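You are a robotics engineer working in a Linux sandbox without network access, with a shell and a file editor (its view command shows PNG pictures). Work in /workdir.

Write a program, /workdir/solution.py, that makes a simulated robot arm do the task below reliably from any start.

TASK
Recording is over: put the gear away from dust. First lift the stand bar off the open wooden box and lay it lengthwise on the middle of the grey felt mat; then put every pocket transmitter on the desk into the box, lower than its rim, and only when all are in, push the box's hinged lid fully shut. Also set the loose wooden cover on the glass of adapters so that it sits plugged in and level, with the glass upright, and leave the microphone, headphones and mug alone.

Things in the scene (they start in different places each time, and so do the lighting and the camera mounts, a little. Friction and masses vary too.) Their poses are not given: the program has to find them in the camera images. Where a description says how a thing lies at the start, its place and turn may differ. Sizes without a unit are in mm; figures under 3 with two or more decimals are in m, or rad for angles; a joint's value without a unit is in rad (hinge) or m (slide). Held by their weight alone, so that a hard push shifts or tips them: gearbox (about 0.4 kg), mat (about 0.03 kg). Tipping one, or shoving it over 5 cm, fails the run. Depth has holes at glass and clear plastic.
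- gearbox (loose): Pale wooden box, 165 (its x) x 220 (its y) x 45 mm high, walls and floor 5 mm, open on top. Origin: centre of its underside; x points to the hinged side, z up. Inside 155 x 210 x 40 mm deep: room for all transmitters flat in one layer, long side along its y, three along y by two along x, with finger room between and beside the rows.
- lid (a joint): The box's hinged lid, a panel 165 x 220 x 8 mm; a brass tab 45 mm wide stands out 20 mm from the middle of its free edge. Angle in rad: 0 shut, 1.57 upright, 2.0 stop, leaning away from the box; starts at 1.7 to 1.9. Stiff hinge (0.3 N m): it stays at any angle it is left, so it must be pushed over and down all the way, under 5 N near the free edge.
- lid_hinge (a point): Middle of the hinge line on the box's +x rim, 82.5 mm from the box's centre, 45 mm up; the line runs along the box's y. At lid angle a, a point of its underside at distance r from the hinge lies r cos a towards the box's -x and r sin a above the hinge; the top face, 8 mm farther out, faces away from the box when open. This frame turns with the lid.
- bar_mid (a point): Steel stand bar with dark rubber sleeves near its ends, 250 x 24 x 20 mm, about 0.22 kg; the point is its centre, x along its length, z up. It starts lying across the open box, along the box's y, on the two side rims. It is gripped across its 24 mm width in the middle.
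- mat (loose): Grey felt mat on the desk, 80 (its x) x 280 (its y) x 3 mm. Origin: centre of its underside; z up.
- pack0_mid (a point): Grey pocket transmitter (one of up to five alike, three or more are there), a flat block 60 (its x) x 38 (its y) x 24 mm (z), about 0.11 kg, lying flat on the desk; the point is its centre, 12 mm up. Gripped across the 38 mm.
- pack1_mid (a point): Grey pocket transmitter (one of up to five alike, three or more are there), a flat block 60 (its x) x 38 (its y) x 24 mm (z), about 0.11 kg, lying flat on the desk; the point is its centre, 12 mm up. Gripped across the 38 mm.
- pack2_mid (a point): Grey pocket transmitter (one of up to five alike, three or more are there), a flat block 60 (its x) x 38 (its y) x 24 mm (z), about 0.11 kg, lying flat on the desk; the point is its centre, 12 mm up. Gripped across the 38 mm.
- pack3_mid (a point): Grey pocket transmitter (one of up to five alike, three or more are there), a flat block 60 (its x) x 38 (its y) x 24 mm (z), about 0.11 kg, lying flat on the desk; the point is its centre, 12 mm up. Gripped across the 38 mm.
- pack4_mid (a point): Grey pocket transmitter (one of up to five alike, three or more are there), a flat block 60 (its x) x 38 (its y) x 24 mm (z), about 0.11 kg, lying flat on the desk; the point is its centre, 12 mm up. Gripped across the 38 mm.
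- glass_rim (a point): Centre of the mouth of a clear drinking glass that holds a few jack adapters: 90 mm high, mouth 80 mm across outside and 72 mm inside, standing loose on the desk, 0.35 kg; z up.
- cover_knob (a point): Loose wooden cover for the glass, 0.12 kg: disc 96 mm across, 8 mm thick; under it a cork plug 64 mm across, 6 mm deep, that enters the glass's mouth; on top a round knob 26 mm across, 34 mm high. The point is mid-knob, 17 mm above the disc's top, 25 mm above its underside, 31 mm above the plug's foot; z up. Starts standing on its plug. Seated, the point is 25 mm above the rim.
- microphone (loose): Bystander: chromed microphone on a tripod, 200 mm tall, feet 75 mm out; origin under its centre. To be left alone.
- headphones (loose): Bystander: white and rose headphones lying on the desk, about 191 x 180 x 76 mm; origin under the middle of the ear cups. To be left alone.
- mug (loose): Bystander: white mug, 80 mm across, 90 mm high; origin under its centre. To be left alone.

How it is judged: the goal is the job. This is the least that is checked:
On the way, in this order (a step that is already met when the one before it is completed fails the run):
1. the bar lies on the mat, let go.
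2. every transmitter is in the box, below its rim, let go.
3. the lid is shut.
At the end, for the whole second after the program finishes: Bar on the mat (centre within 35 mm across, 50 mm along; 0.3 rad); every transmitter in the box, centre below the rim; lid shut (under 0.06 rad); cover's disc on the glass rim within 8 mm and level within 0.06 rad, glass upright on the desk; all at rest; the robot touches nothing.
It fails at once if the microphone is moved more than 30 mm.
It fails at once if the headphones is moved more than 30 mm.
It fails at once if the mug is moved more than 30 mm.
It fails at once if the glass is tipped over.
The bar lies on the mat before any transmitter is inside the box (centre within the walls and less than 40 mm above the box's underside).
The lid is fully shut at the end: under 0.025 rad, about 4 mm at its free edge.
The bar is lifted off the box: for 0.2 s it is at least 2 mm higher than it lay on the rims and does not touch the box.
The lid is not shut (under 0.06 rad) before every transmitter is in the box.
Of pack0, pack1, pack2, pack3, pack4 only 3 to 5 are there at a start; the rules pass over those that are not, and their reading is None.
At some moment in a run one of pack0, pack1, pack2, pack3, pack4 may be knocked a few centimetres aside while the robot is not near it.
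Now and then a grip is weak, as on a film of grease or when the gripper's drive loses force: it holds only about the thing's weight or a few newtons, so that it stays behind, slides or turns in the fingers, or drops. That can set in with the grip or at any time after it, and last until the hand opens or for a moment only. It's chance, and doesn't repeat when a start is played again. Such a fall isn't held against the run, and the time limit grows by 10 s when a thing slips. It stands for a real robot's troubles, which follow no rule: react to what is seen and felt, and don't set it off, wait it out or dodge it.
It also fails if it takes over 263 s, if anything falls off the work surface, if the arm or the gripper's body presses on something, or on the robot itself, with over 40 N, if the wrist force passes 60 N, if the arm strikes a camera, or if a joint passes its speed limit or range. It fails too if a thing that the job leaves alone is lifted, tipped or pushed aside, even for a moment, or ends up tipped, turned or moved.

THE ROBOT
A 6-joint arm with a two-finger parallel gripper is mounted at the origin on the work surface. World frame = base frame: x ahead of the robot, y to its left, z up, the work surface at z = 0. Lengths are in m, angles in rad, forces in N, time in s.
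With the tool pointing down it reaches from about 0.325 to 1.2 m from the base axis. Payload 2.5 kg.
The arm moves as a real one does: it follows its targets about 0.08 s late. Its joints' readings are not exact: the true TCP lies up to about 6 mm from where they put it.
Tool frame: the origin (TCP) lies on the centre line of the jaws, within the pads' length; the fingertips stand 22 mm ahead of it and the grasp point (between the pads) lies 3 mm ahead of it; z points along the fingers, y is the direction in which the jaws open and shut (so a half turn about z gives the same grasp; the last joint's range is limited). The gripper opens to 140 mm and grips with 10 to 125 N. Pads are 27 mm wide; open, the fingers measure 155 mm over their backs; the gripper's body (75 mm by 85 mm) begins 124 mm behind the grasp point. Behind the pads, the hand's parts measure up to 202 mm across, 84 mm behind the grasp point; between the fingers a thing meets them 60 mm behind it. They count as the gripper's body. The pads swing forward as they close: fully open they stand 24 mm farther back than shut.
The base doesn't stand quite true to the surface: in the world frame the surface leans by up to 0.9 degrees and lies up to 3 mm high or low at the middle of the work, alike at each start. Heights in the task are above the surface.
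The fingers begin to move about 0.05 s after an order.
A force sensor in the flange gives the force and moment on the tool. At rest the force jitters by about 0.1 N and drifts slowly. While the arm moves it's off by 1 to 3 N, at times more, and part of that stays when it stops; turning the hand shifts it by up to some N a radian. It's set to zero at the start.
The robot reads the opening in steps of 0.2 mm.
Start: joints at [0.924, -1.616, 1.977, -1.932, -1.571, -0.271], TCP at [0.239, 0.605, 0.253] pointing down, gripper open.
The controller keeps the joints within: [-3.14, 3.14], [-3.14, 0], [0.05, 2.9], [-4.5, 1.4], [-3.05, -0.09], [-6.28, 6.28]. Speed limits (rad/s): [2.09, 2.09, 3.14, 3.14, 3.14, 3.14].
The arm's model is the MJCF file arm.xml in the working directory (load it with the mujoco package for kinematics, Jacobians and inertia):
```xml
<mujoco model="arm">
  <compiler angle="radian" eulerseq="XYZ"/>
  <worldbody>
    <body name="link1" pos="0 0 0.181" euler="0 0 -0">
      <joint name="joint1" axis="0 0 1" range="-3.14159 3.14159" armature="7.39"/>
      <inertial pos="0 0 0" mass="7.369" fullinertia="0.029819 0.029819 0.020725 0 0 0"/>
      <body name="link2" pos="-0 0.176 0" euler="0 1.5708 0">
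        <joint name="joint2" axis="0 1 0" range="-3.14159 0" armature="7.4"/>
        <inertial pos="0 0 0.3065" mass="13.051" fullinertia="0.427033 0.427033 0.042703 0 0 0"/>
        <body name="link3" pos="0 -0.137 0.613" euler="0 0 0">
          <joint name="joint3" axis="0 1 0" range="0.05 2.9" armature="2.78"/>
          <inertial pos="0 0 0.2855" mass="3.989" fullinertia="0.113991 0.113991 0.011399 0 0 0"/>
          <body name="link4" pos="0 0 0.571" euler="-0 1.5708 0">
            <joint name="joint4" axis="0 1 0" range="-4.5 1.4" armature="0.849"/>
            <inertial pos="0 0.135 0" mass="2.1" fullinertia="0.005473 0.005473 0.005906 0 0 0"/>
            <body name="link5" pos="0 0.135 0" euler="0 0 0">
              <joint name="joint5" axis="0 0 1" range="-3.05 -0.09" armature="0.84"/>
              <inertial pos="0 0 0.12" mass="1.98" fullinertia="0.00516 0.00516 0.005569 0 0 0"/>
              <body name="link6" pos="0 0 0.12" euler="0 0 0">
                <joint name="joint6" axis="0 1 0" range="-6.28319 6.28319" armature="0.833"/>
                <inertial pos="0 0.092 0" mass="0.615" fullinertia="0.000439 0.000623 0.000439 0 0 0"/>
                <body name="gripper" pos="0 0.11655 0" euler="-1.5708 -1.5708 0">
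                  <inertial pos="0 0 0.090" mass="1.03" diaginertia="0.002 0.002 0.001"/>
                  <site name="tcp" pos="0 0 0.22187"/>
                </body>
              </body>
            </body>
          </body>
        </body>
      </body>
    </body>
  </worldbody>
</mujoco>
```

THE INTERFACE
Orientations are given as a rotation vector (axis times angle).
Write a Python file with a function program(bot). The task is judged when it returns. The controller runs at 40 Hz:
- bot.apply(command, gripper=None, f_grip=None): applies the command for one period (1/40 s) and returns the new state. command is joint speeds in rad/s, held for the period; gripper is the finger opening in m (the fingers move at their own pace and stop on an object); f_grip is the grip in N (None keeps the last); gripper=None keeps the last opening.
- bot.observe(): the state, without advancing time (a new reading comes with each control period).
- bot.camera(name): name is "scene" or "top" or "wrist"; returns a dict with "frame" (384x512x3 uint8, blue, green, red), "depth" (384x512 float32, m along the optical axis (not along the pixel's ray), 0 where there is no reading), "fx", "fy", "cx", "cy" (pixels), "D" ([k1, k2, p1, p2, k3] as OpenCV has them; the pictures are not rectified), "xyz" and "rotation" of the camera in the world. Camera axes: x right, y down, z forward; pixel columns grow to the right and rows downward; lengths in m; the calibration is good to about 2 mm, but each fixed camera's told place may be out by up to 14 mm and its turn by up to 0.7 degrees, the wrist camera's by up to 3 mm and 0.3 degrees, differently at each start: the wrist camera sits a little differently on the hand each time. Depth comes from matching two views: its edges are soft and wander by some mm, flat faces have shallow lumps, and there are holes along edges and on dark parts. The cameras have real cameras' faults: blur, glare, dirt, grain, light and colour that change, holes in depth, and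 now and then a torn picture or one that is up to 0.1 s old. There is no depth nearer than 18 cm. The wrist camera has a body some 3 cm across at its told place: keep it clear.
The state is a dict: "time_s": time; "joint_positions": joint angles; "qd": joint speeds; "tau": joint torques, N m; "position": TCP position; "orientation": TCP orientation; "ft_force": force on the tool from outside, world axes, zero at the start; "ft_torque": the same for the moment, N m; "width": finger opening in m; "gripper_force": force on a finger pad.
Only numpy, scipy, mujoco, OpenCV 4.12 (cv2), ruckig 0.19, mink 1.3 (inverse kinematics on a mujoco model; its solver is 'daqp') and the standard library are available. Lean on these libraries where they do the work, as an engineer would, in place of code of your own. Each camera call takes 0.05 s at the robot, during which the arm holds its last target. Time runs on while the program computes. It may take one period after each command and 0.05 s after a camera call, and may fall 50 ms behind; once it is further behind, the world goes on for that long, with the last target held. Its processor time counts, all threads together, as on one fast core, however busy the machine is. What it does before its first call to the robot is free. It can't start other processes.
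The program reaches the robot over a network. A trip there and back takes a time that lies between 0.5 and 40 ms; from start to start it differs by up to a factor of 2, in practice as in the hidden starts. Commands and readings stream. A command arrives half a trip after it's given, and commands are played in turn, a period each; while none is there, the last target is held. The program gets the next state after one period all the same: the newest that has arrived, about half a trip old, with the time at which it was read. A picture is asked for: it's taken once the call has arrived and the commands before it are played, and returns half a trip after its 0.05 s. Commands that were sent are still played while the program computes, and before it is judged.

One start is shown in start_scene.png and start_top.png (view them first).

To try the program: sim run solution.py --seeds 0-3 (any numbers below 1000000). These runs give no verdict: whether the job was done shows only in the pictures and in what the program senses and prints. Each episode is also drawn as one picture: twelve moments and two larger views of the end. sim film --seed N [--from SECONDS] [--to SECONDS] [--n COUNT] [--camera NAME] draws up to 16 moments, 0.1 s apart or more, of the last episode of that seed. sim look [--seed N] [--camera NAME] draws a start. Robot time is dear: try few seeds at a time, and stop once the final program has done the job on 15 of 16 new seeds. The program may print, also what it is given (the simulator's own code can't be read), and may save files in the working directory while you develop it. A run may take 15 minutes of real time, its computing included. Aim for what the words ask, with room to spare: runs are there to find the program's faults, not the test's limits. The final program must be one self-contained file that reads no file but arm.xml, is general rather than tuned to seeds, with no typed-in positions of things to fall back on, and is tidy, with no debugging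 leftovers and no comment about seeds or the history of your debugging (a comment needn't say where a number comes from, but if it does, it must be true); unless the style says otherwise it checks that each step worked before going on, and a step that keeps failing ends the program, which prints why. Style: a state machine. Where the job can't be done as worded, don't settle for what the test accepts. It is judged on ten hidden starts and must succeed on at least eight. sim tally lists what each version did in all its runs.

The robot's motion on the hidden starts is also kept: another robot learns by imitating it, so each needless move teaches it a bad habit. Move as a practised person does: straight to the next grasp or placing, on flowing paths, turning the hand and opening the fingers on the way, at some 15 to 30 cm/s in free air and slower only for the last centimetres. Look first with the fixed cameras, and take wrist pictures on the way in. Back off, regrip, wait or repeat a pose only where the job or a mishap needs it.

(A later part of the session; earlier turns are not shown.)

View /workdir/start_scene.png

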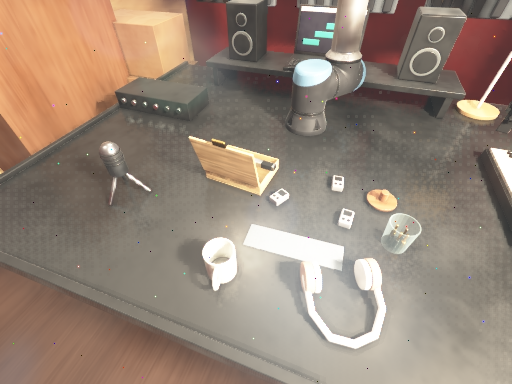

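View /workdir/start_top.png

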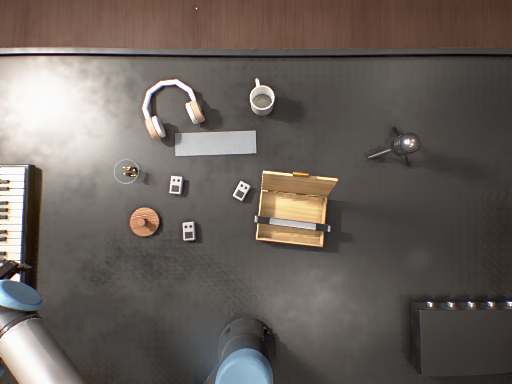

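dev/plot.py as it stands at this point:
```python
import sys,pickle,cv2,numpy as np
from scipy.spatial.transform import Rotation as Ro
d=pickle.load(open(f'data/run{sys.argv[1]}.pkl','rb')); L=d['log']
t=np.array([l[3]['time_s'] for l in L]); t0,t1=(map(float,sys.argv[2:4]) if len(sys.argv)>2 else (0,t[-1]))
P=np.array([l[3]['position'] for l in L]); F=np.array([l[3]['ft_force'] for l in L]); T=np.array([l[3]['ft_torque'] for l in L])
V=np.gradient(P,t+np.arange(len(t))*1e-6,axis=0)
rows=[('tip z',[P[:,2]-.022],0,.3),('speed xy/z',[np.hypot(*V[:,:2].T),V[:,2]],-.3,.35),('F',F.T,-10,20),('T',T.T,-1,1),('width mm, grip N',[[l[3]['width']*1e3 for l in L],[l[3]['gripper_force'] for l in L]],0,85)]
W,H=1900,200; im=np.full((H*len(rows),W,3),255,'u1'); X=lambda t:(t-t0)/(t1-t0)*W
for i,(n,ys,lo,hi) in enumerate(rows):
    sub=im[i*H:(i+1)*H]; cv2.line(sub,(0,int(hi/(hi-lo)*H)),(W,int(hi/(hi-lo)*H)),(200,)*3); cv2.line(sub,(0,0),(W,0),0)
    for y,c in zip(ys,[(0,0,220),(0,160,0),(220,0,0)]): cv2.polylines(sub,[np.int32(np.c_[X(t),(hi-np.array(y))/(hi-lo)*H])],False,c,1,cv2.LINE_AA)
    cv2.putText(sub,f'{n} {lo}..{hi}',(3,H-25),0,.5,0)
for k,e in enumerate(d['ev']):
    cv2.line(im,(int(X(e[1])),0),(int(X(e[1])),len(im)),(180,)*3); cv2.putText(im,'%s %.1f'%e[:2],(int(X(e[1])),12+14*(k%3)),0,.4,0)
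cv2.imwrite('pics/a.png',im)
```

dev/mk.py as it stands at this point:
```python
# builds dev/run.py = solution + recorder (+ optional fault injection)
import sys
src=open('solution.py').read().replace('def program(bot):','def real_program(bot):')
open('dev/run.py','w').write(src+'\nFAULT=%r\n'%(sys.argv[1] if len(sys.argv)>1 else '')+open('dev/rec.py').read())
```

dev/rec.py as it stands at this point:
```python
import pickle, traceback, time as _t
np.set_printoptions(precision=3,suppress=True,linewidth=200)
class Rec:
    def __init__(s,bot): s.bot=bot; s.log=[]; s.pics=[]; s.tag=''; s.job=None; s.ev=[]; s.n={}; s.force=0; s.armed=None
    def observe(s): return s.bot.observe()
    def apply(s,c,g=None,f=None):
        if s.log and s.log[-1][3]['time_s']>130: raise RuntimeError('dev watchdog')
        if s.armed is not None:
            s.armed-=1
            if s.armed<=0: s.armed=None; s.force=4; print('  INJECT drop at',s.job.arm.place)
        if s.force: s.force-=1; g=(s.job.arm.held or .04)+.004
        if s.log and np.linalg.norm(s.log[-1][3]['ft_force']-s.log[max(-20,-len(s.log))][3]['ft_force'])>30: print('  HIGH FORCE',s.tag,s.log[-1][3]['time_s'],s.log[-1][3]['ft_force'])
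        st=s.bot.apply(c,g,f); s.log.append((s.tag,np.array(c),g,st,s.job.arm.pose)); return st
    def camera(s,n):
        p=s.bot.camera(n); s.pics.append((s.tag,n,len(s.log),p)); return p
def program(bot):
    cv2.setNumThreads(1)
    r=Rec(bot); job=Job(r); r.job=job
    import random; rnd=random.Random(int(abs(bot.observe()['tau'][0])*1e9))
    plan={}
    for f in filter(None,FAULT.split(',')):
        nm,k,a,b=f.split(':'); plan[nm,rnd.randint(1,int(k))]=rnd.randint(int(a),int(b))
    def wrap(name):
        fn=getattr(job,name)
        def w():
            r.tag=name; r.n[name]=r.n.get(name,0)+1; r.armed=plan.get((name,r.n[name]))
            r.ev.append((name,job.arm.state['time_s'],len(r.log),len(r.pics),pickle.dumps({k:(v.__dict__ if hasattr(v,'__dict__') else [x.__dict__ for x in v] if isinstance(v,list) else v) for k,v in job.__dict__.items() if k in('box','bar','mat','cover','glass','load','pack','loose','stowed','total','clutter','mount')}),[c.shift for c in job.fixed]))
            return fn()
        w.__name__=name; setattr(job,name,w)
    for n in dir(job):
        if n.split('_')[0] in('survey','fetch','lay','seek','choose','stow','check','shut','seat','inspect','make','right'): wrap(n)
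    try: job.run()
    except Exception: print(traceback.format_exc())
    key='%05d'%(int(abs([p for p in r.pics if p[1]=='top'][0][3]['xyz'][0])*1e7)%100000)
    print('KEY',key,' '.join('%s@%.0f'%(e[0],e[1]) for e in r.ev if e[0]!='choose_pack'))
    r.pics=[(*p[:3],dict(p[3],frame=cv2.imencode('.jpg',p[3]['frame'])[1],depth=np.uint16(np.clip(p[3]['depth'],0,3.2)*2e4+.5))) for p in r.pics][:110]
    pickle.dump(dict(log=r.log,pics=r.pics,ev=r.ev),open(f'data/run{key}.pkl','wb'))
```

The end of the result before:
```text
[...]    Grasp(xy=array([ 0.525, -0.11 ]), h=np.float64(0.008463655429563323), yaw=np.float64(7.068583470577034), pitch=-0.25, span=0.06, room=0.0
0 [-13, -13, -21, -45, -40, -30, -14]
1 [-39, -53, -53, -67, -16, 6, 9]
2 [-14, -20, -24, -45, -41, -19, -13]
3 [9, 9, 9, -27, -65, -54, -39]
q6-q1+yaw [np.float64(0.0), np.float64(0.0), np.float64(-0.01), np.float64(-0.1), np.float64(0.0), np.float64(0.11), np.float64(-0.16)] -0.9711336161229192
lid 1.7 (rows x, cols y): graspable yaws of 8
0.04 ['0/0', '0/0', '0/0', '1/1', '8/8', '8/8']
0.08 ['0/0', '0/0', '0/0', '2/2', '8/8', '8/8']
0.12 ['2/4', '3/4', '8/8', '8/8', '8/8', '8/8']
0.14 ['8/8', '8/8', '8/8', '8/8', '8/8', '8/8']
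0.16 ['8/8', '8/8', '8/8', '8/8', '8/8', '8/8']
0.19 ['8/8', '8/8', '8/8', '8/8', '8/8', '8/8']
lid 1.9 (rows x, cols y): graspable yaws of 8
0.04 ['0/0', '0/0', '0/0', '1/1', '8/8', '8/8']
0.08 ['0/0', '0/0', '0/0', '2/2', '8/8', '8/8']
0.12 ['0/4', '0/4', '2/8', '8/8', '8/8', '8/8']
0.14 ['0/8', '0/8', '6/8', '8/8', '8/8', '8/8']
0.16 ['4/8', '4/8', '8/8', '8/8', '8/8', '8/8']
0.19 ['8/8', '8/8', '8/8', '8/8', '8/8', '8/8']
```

```bash
cd /workdir && sed -i 's/# yaws within half a turn of this are well inside the last joint.s range/# yaws within half a turn of this keep the last joint in its range/' solution.py && python dev/mk.py && python - <<'EOF'
s=open('dev/run.py').read()
s=s.replace("st=s.bot.apply(c,g,f); s.log","st=s.bot.apply(c,g,f)\n        a=s.job.arm\n        if s.tag=='shut_lid' and s.n['shut_lid']==1 and len(a.lengths)==150 and not hasattr(s,'bumped') and a.way.at>a.lengths[30 if s.job.total==3 else 90]: s.bumped=1; st=dict(st,ft_force=st['ft_force']+[0,0,60]); print('  INJECT bump',st['time_s'])\n        s.log")
open('dev/run.py','w').write(s)
EOF
sim run dev/run.py --seeds 110-111
```

```text
seed 110: ran (55.72 s, 1.88 s of it while the program computed)
  peaks (forces smoothed over 0.04 s; joint_speed as a share of its limit): {'wrist_N': 15.94, 'joint_speed': 0.62}
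  printed:
      INJECT bump 43.1667
      HIGH FORCE shut_lid 43.1667 [ 1.339  2.189 64.536]
    43.2 s, shut_lid: the hand ran into something
      HIGH FORCE seek_lid 43.6417 [ 1.214  1.861 -0.434]
    Done: bar on the mat, 4 transmitters in the box, lid shut, cover on the glass.
    KEY 23935 survey@0 fetch_bar@0 lay_bar@6 fetch_pack@10 stow_pack@13 fetch_pack@17 stow_pack@20 fetch_pack@24 stow_pack@27 fetch_pack@30 stow_pack@34 check_box@38 shut_lid@41 seek_lid@43 shut_lid@45 check_lid@47 fetch_cover@47 seat_cover@50 seek_cover@54
seed 111: ran (51.38 s, 1.28 s of it while the program computed)
  peaks (forces smoothed over 0.04 s; joint_speed as a share of its limit): {'wrist_N': 15.95, 'joint_speed': 0.66}
  printed:
      INJECT bump 37.4167
      HIGH FORCE shut_lid 37.4167 [ 2.305  1.401 63.939]
    37.5 s, shut_lid: the hand ran into something
      HIGH FORCE seek_lid 37.8917 [-0.737  1.634  0.63 ]
    Done: bar on the mat, 3 transmitters in the box, lid shut, cover on the glass.
    KEY 63897 survey@0 fetch_bar@0 lay_bar@5 fetch_pack@10 stow_pack@13 fetch_pack@17 stow_pack@20 fetch_pack@23 stow_pack@29 check_box@34 shut_lid@36 seek_lid@37 shut_lid@39 check_lid@42 fetch_cover@42 seat_cover@46 seek_cover@49
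seed 110 drawn, picture: /workdir/pics/film_90_110.png
seed 111 drawn, picture: /workdir/pics/film_90_111.png
2 run
```

```bash
cd /workdir && sim film --seed 111 --from 23 --to 42 --n 16 --camera scene; python dev/plot.py 63897 22 44
```

View /workdir/pics/a.png

```text
picture: /workdir/pics/part_7_111.png
```

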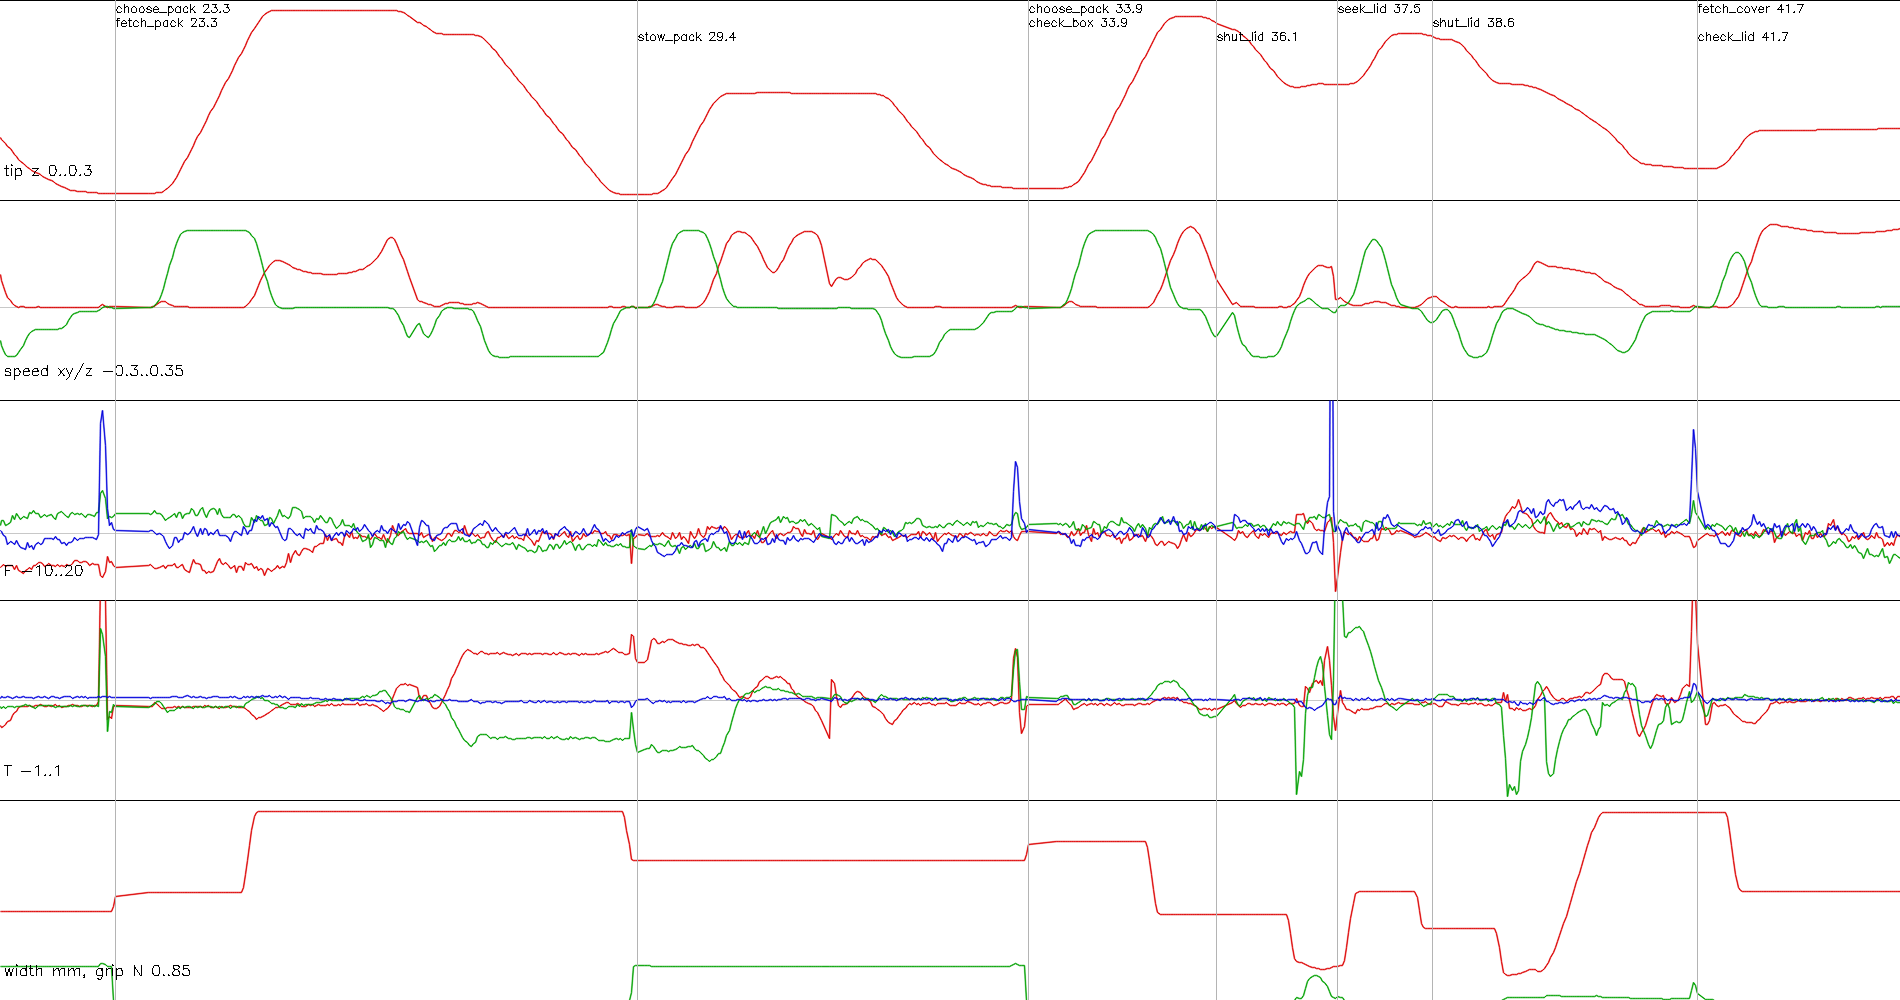

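```bash
cd /workdir && awk 'length>120{print FNR": "length}' solution.py; md5sum solution.py; sim run solution.py --seeds 112-115
```

```text
a07b3467d6ed431da7efd9373a88d130  solution.py
seed 112: ran (48.35 s, 1.68 s of it while the program computed)
  peaks (forces smoothed over 0.04 s; joint_speed as a share of its limit): {'wrist_N': 16.36, 'joint_speed': 0.62}
  printed:
    Done: bar on the mat, 3 transmitters in the box, lid shut, cover on the glass.
seed 113: ran (49.98 s, 1.74 s of it while the program computed)
  peaks (forces smoothed over 0.04 s; joint_speed as a share of its limit): {'wrist_N': 12.44, 'joint_speed': 0.63}
  printed:
    Done: bar on the mat, 3 transmitters in the box, lid shut, cover on the glass.
seed 114: ran (58.5 s, 1.72 s of it while the program computed)
  peaks (forces smoothed over 0.04 s; joint_speed as a share of its limit): {'wrist_N': 12.78, 'joint_speed': 0.6}
  printed:
    Done: bar on the mat, 4 transmitters in the box, lid shut, cover on the glass.
seed 115: ran (64.75 s, 1.63 s of it while the program computed)
  peaks (forces smoothed over 0.04 s; joint_speed as a share of its limit): {'wrist_N': 18.76, 'joint_speed': 0.61}
  printed:
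    Done: bar on the mat, 5 transmitters in the box, lid shut, cover on the glass.
seed 112 drawn, picture: /workdir/pics/film_94_112.png
seed 113 drawn, picture: /workdir/pics/film_94_113.png
seed 114 drawn, picture: /workdir/pics/film_94_114.png
seed 115 drawn, picture: /workdir/pics/film_94_115.png
4 run
```

View /workdir/pics/film_94_112.png

View /workdir/pics/film_94_113.png

View /workdir/pics/film_94_114.png

View /workdir/pics/film_94_115.png

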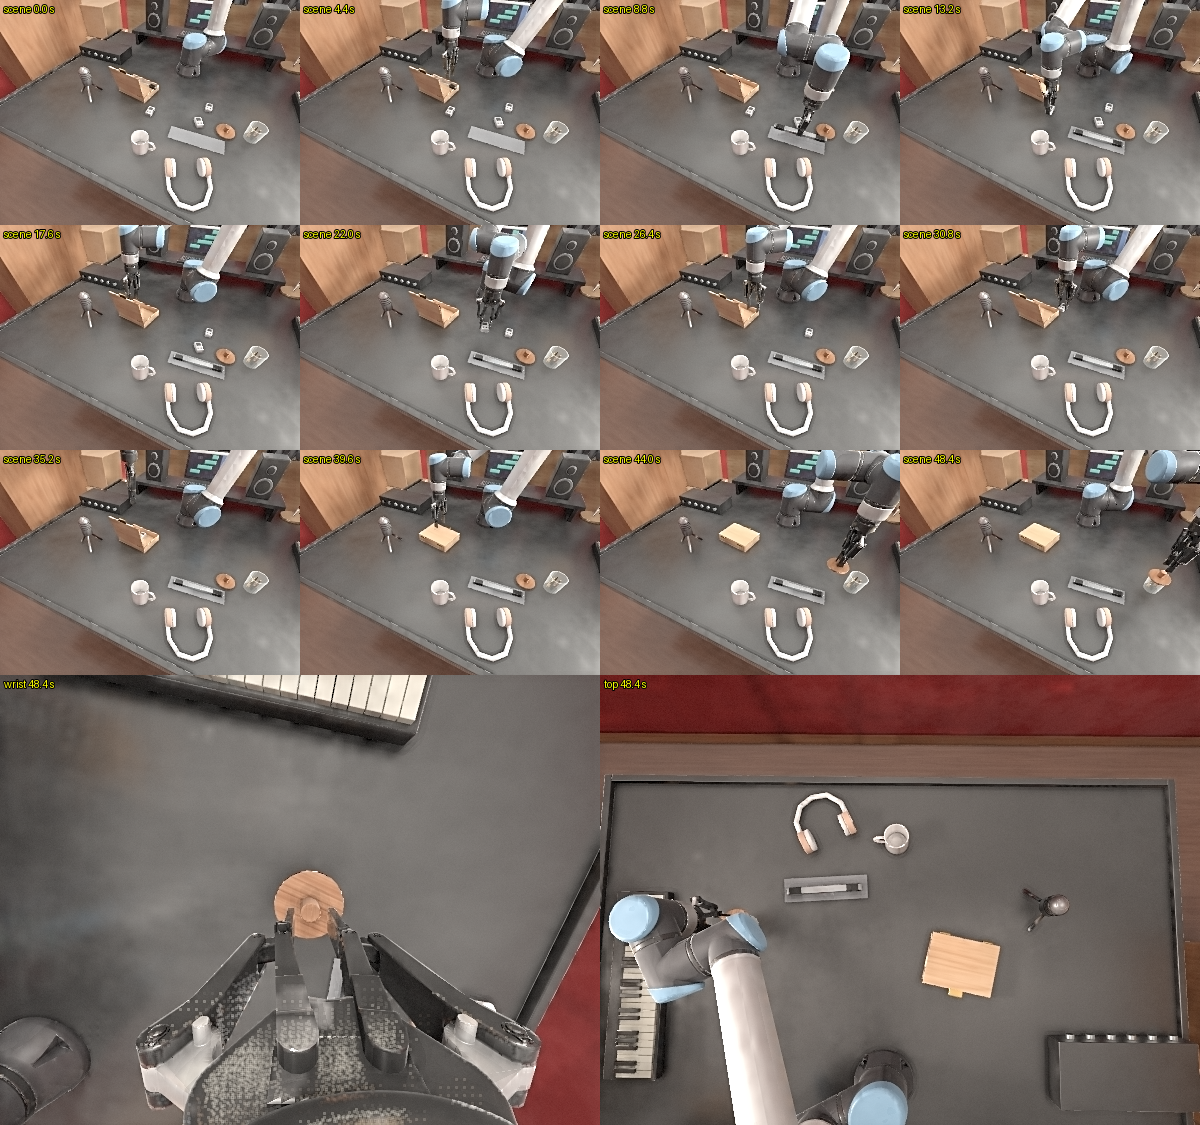

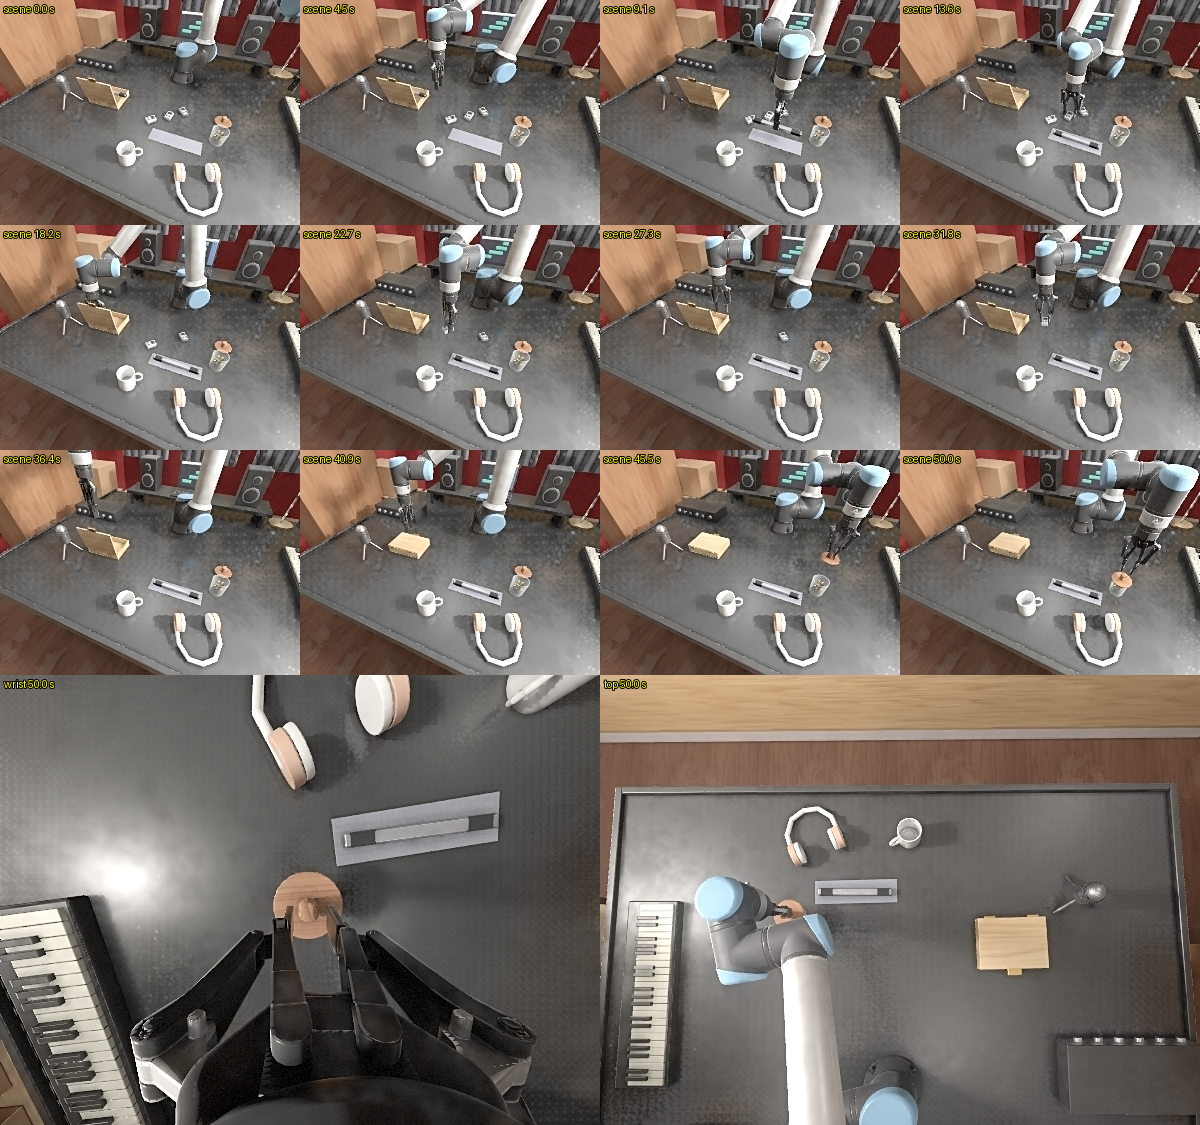

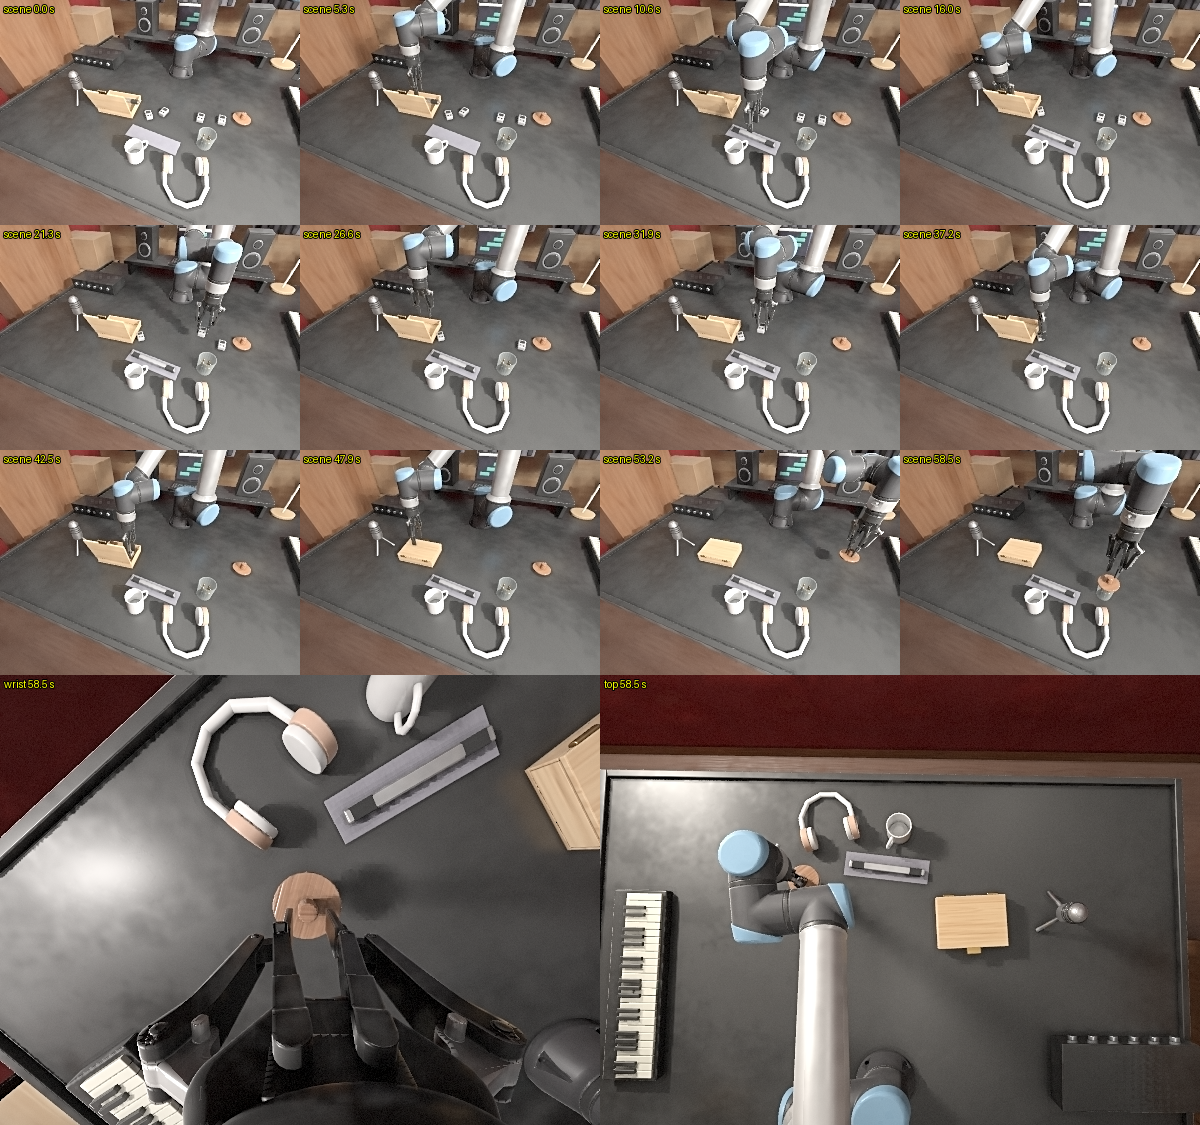

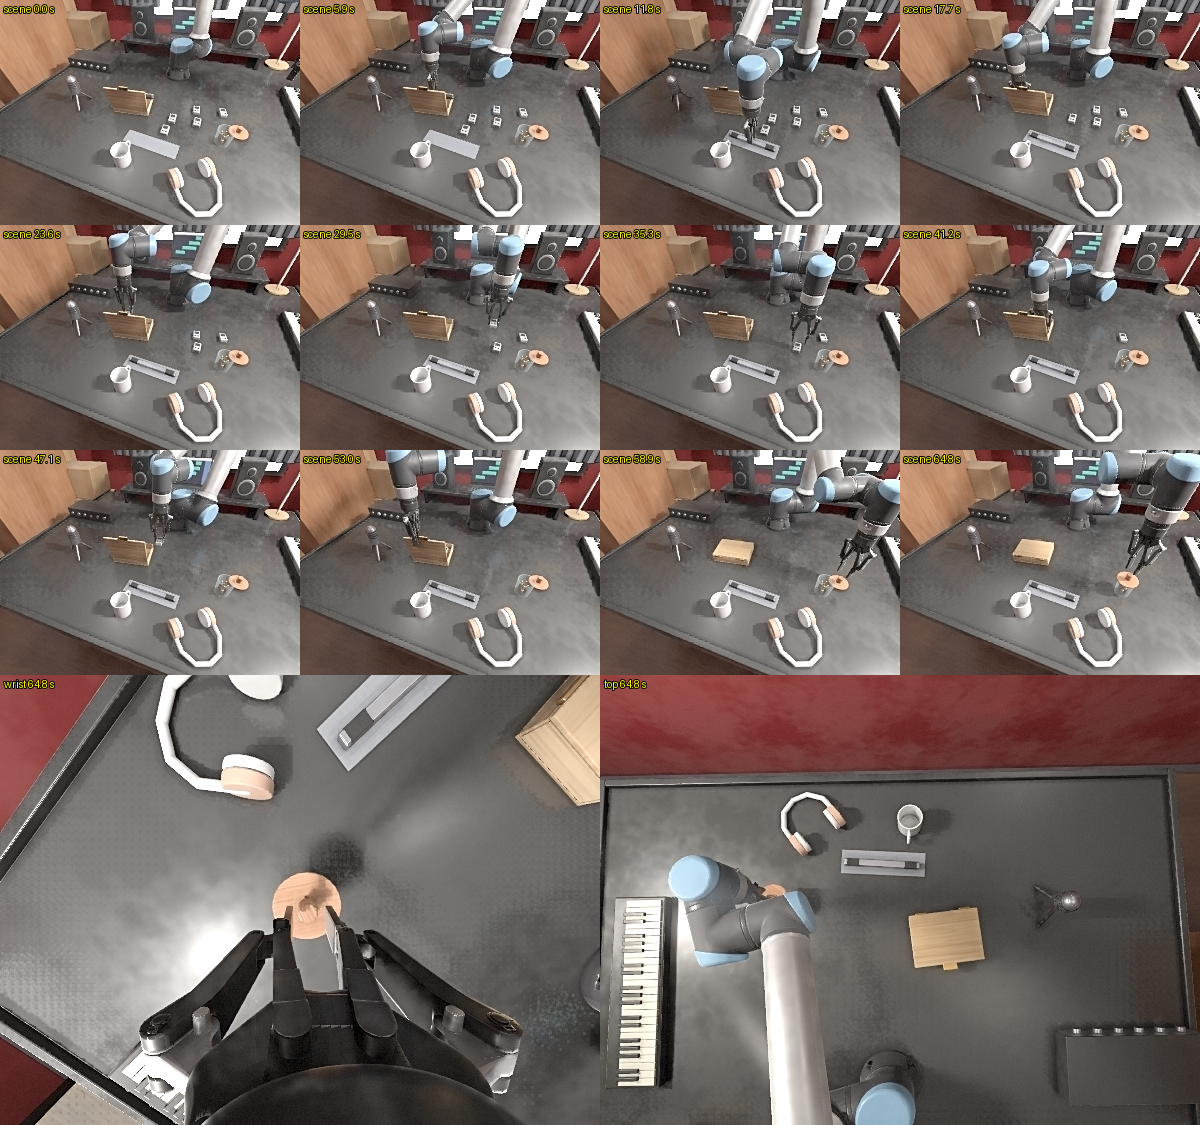

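```bash
cd /workdir && sim run solution.py --seeds 116-119
```

```text
seed 116: ran (58.81 s, 1.83 s of it while the program computed)
  peaks (forces smoothed over 0.04 s; joint_speed as a share of its limit): {'wrist_N': 16.34, 'joint_speed': 0.63}
  printed:
    50.7 s, fetch_cover: the cover is not where it was seen
    Done: bar on the mat, 4 transmitters in the box, lid shut, cover on the glass.
seed 117: ran (60.91 s, 1.93 s of it while the program computed)
  peaks (forces smoothed over 0.04 s; joint_speed as a share of its limit): {'wrist_N': 14.31, 'joint_speed': 0.59}
  printed:
    Done: bar on the mat, 5 transmitters in the box, lid shut, cover on the glass.
seed 118: ran (64.34 s, 1.67 s of it while the program computed)
  peaks (forces smoothed over 0.04 s; joint_speed as a share of its limit): {'wrist_N': 12.03, 'joint_speed': 0.58}
  printed:
    Done: bar on the mat, 5 transmitters in the box, lid shut, cover on the glass.
seed 119: ran (56.79 s, 1.87 s of it while the program computed)
  peaks (forces smoothed over 0.04 s; joint_speed as a share of its limit): {'wrist_N': 16.45, 'joint_speed': 0.64}
  printed:
    Done: bar on the mat, 4 transmitters in the box, lid shut, cover on the glass.
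seed 116 drawn, picture: /workdir/pics/film_98_116.png
seed 117 drawn, picture: /workdir/pics/film_98_117.png
seed 118 drawn, picture: /workdir/pics/film_98_118.png
seed 119 drawn, picture: /workdir/pics/film_98_119.png
4 run
```

View /workdir/pics/film_98_116.png

View /workdir/pics/film_98_117.png

View /workdir/pics/film_98_118.png

View /workdir/pics/film_98_119.png

```bash
cd /workdir && sim film --seed 116 --from 49.5 --to 58.5 --n 16 --camera wrist
```

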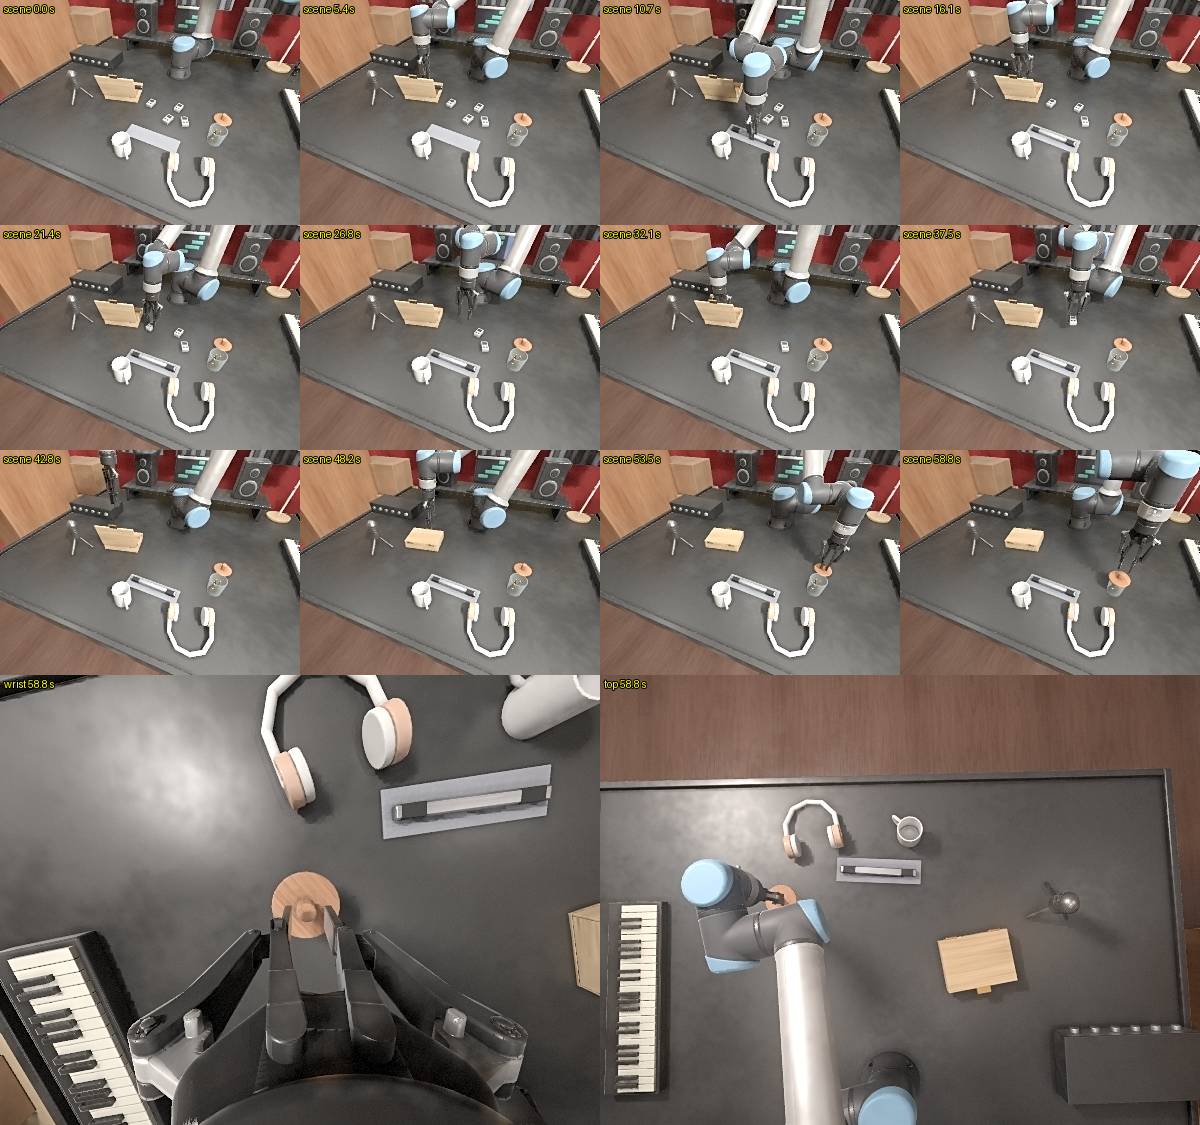

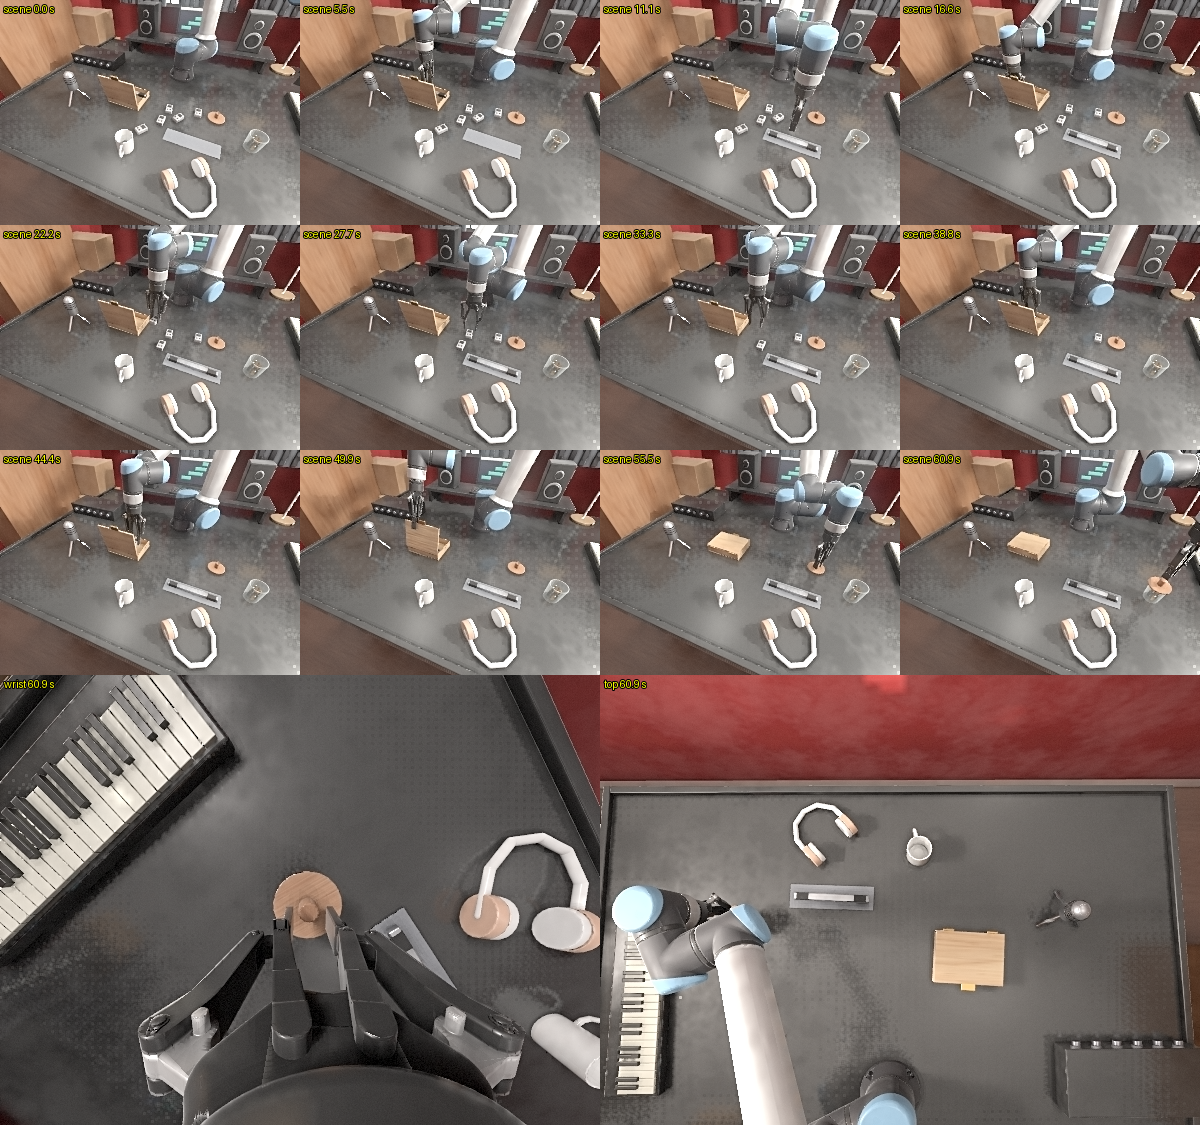

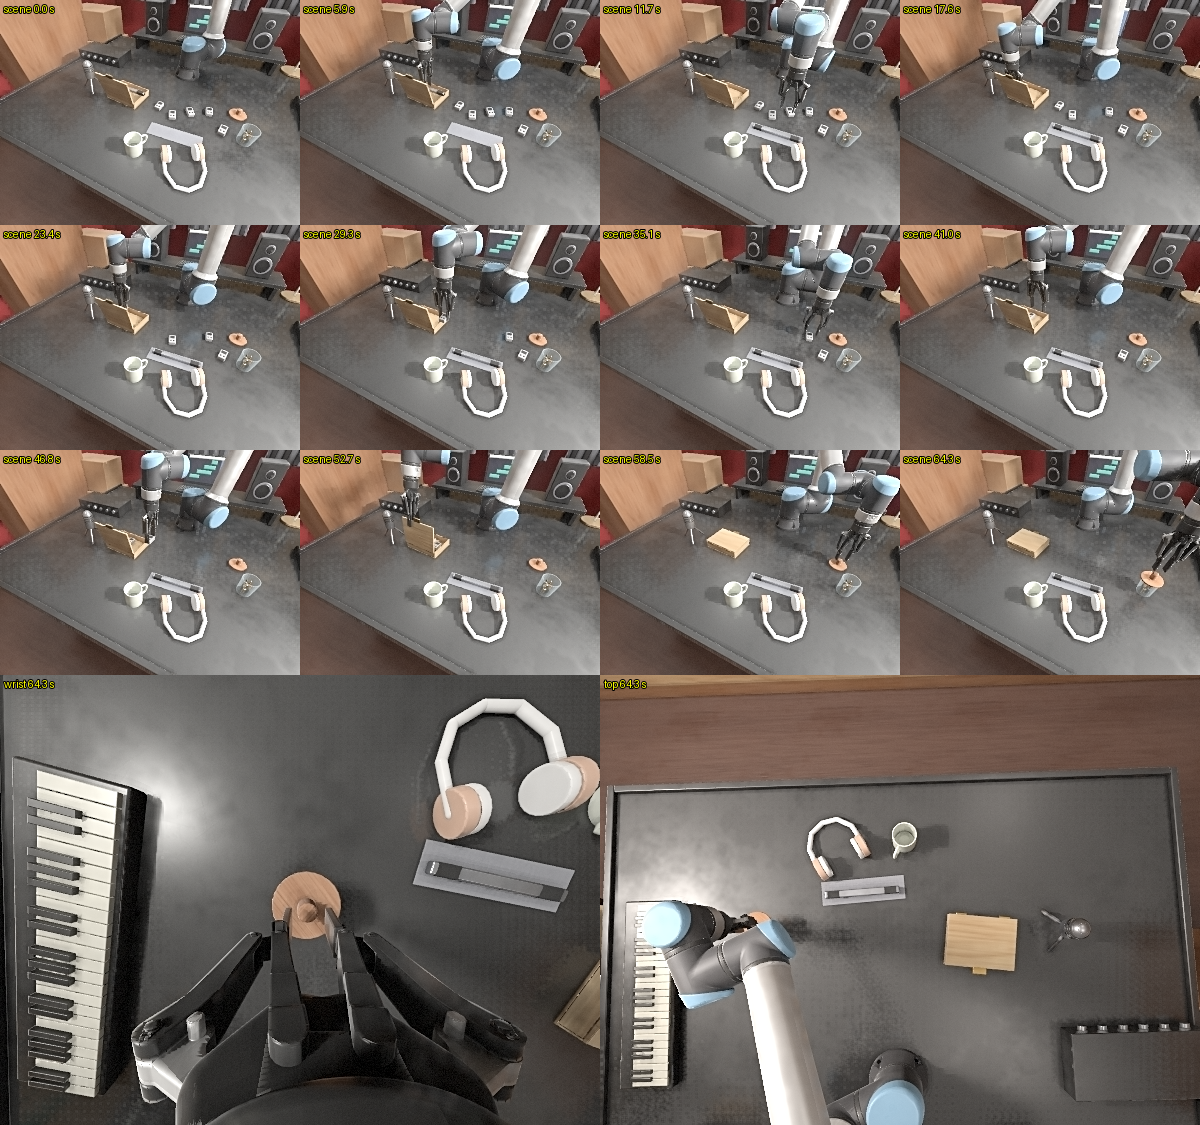

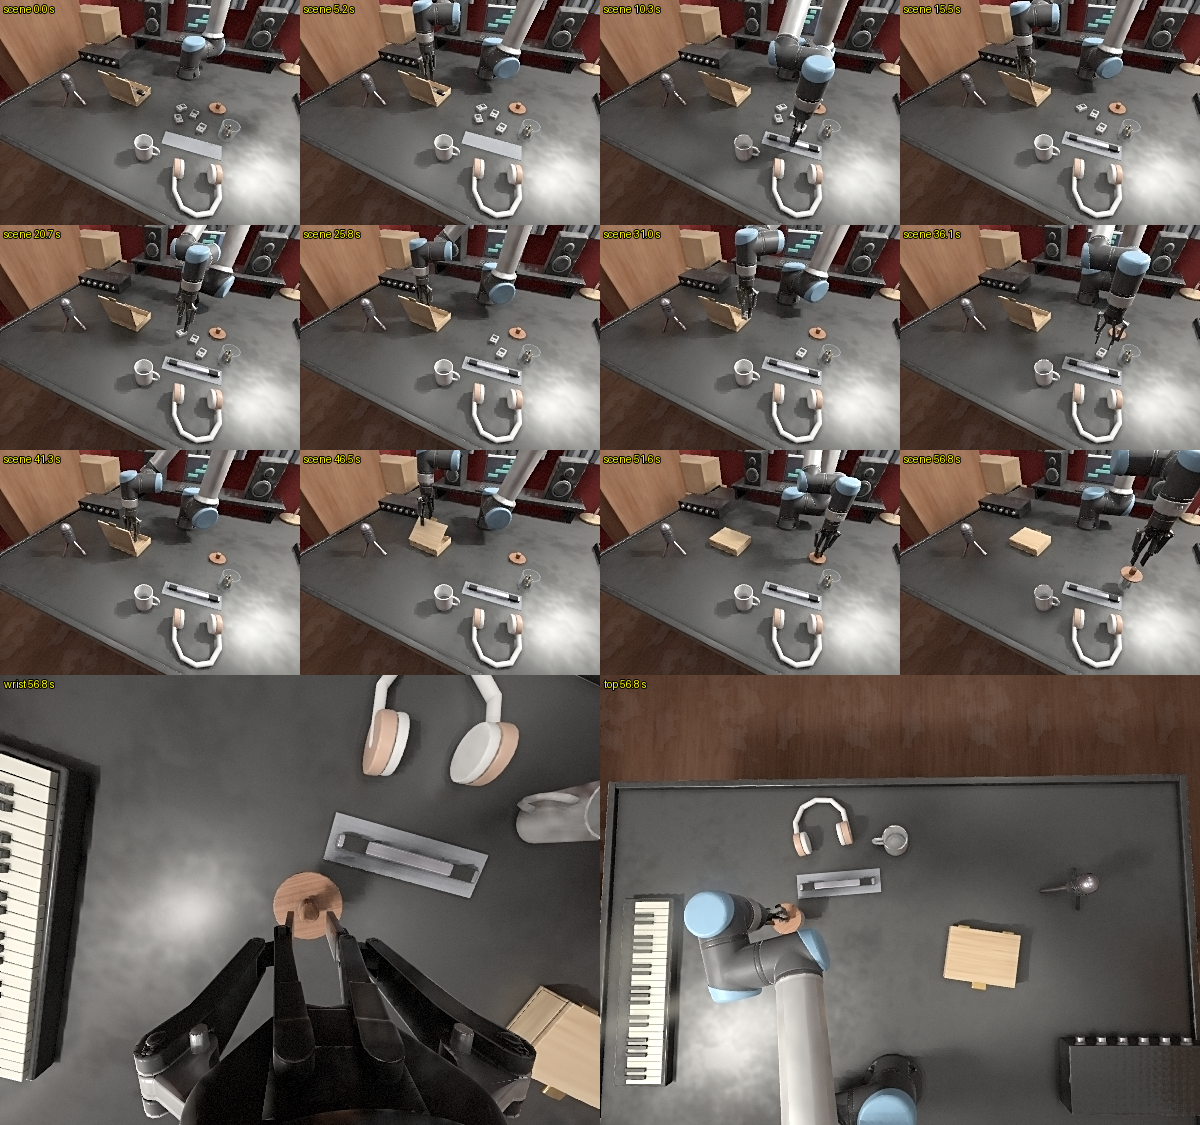

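```text
picture: /workdir/pics/part_8_116.png
```

View /workdir/pics/part_8_116.png

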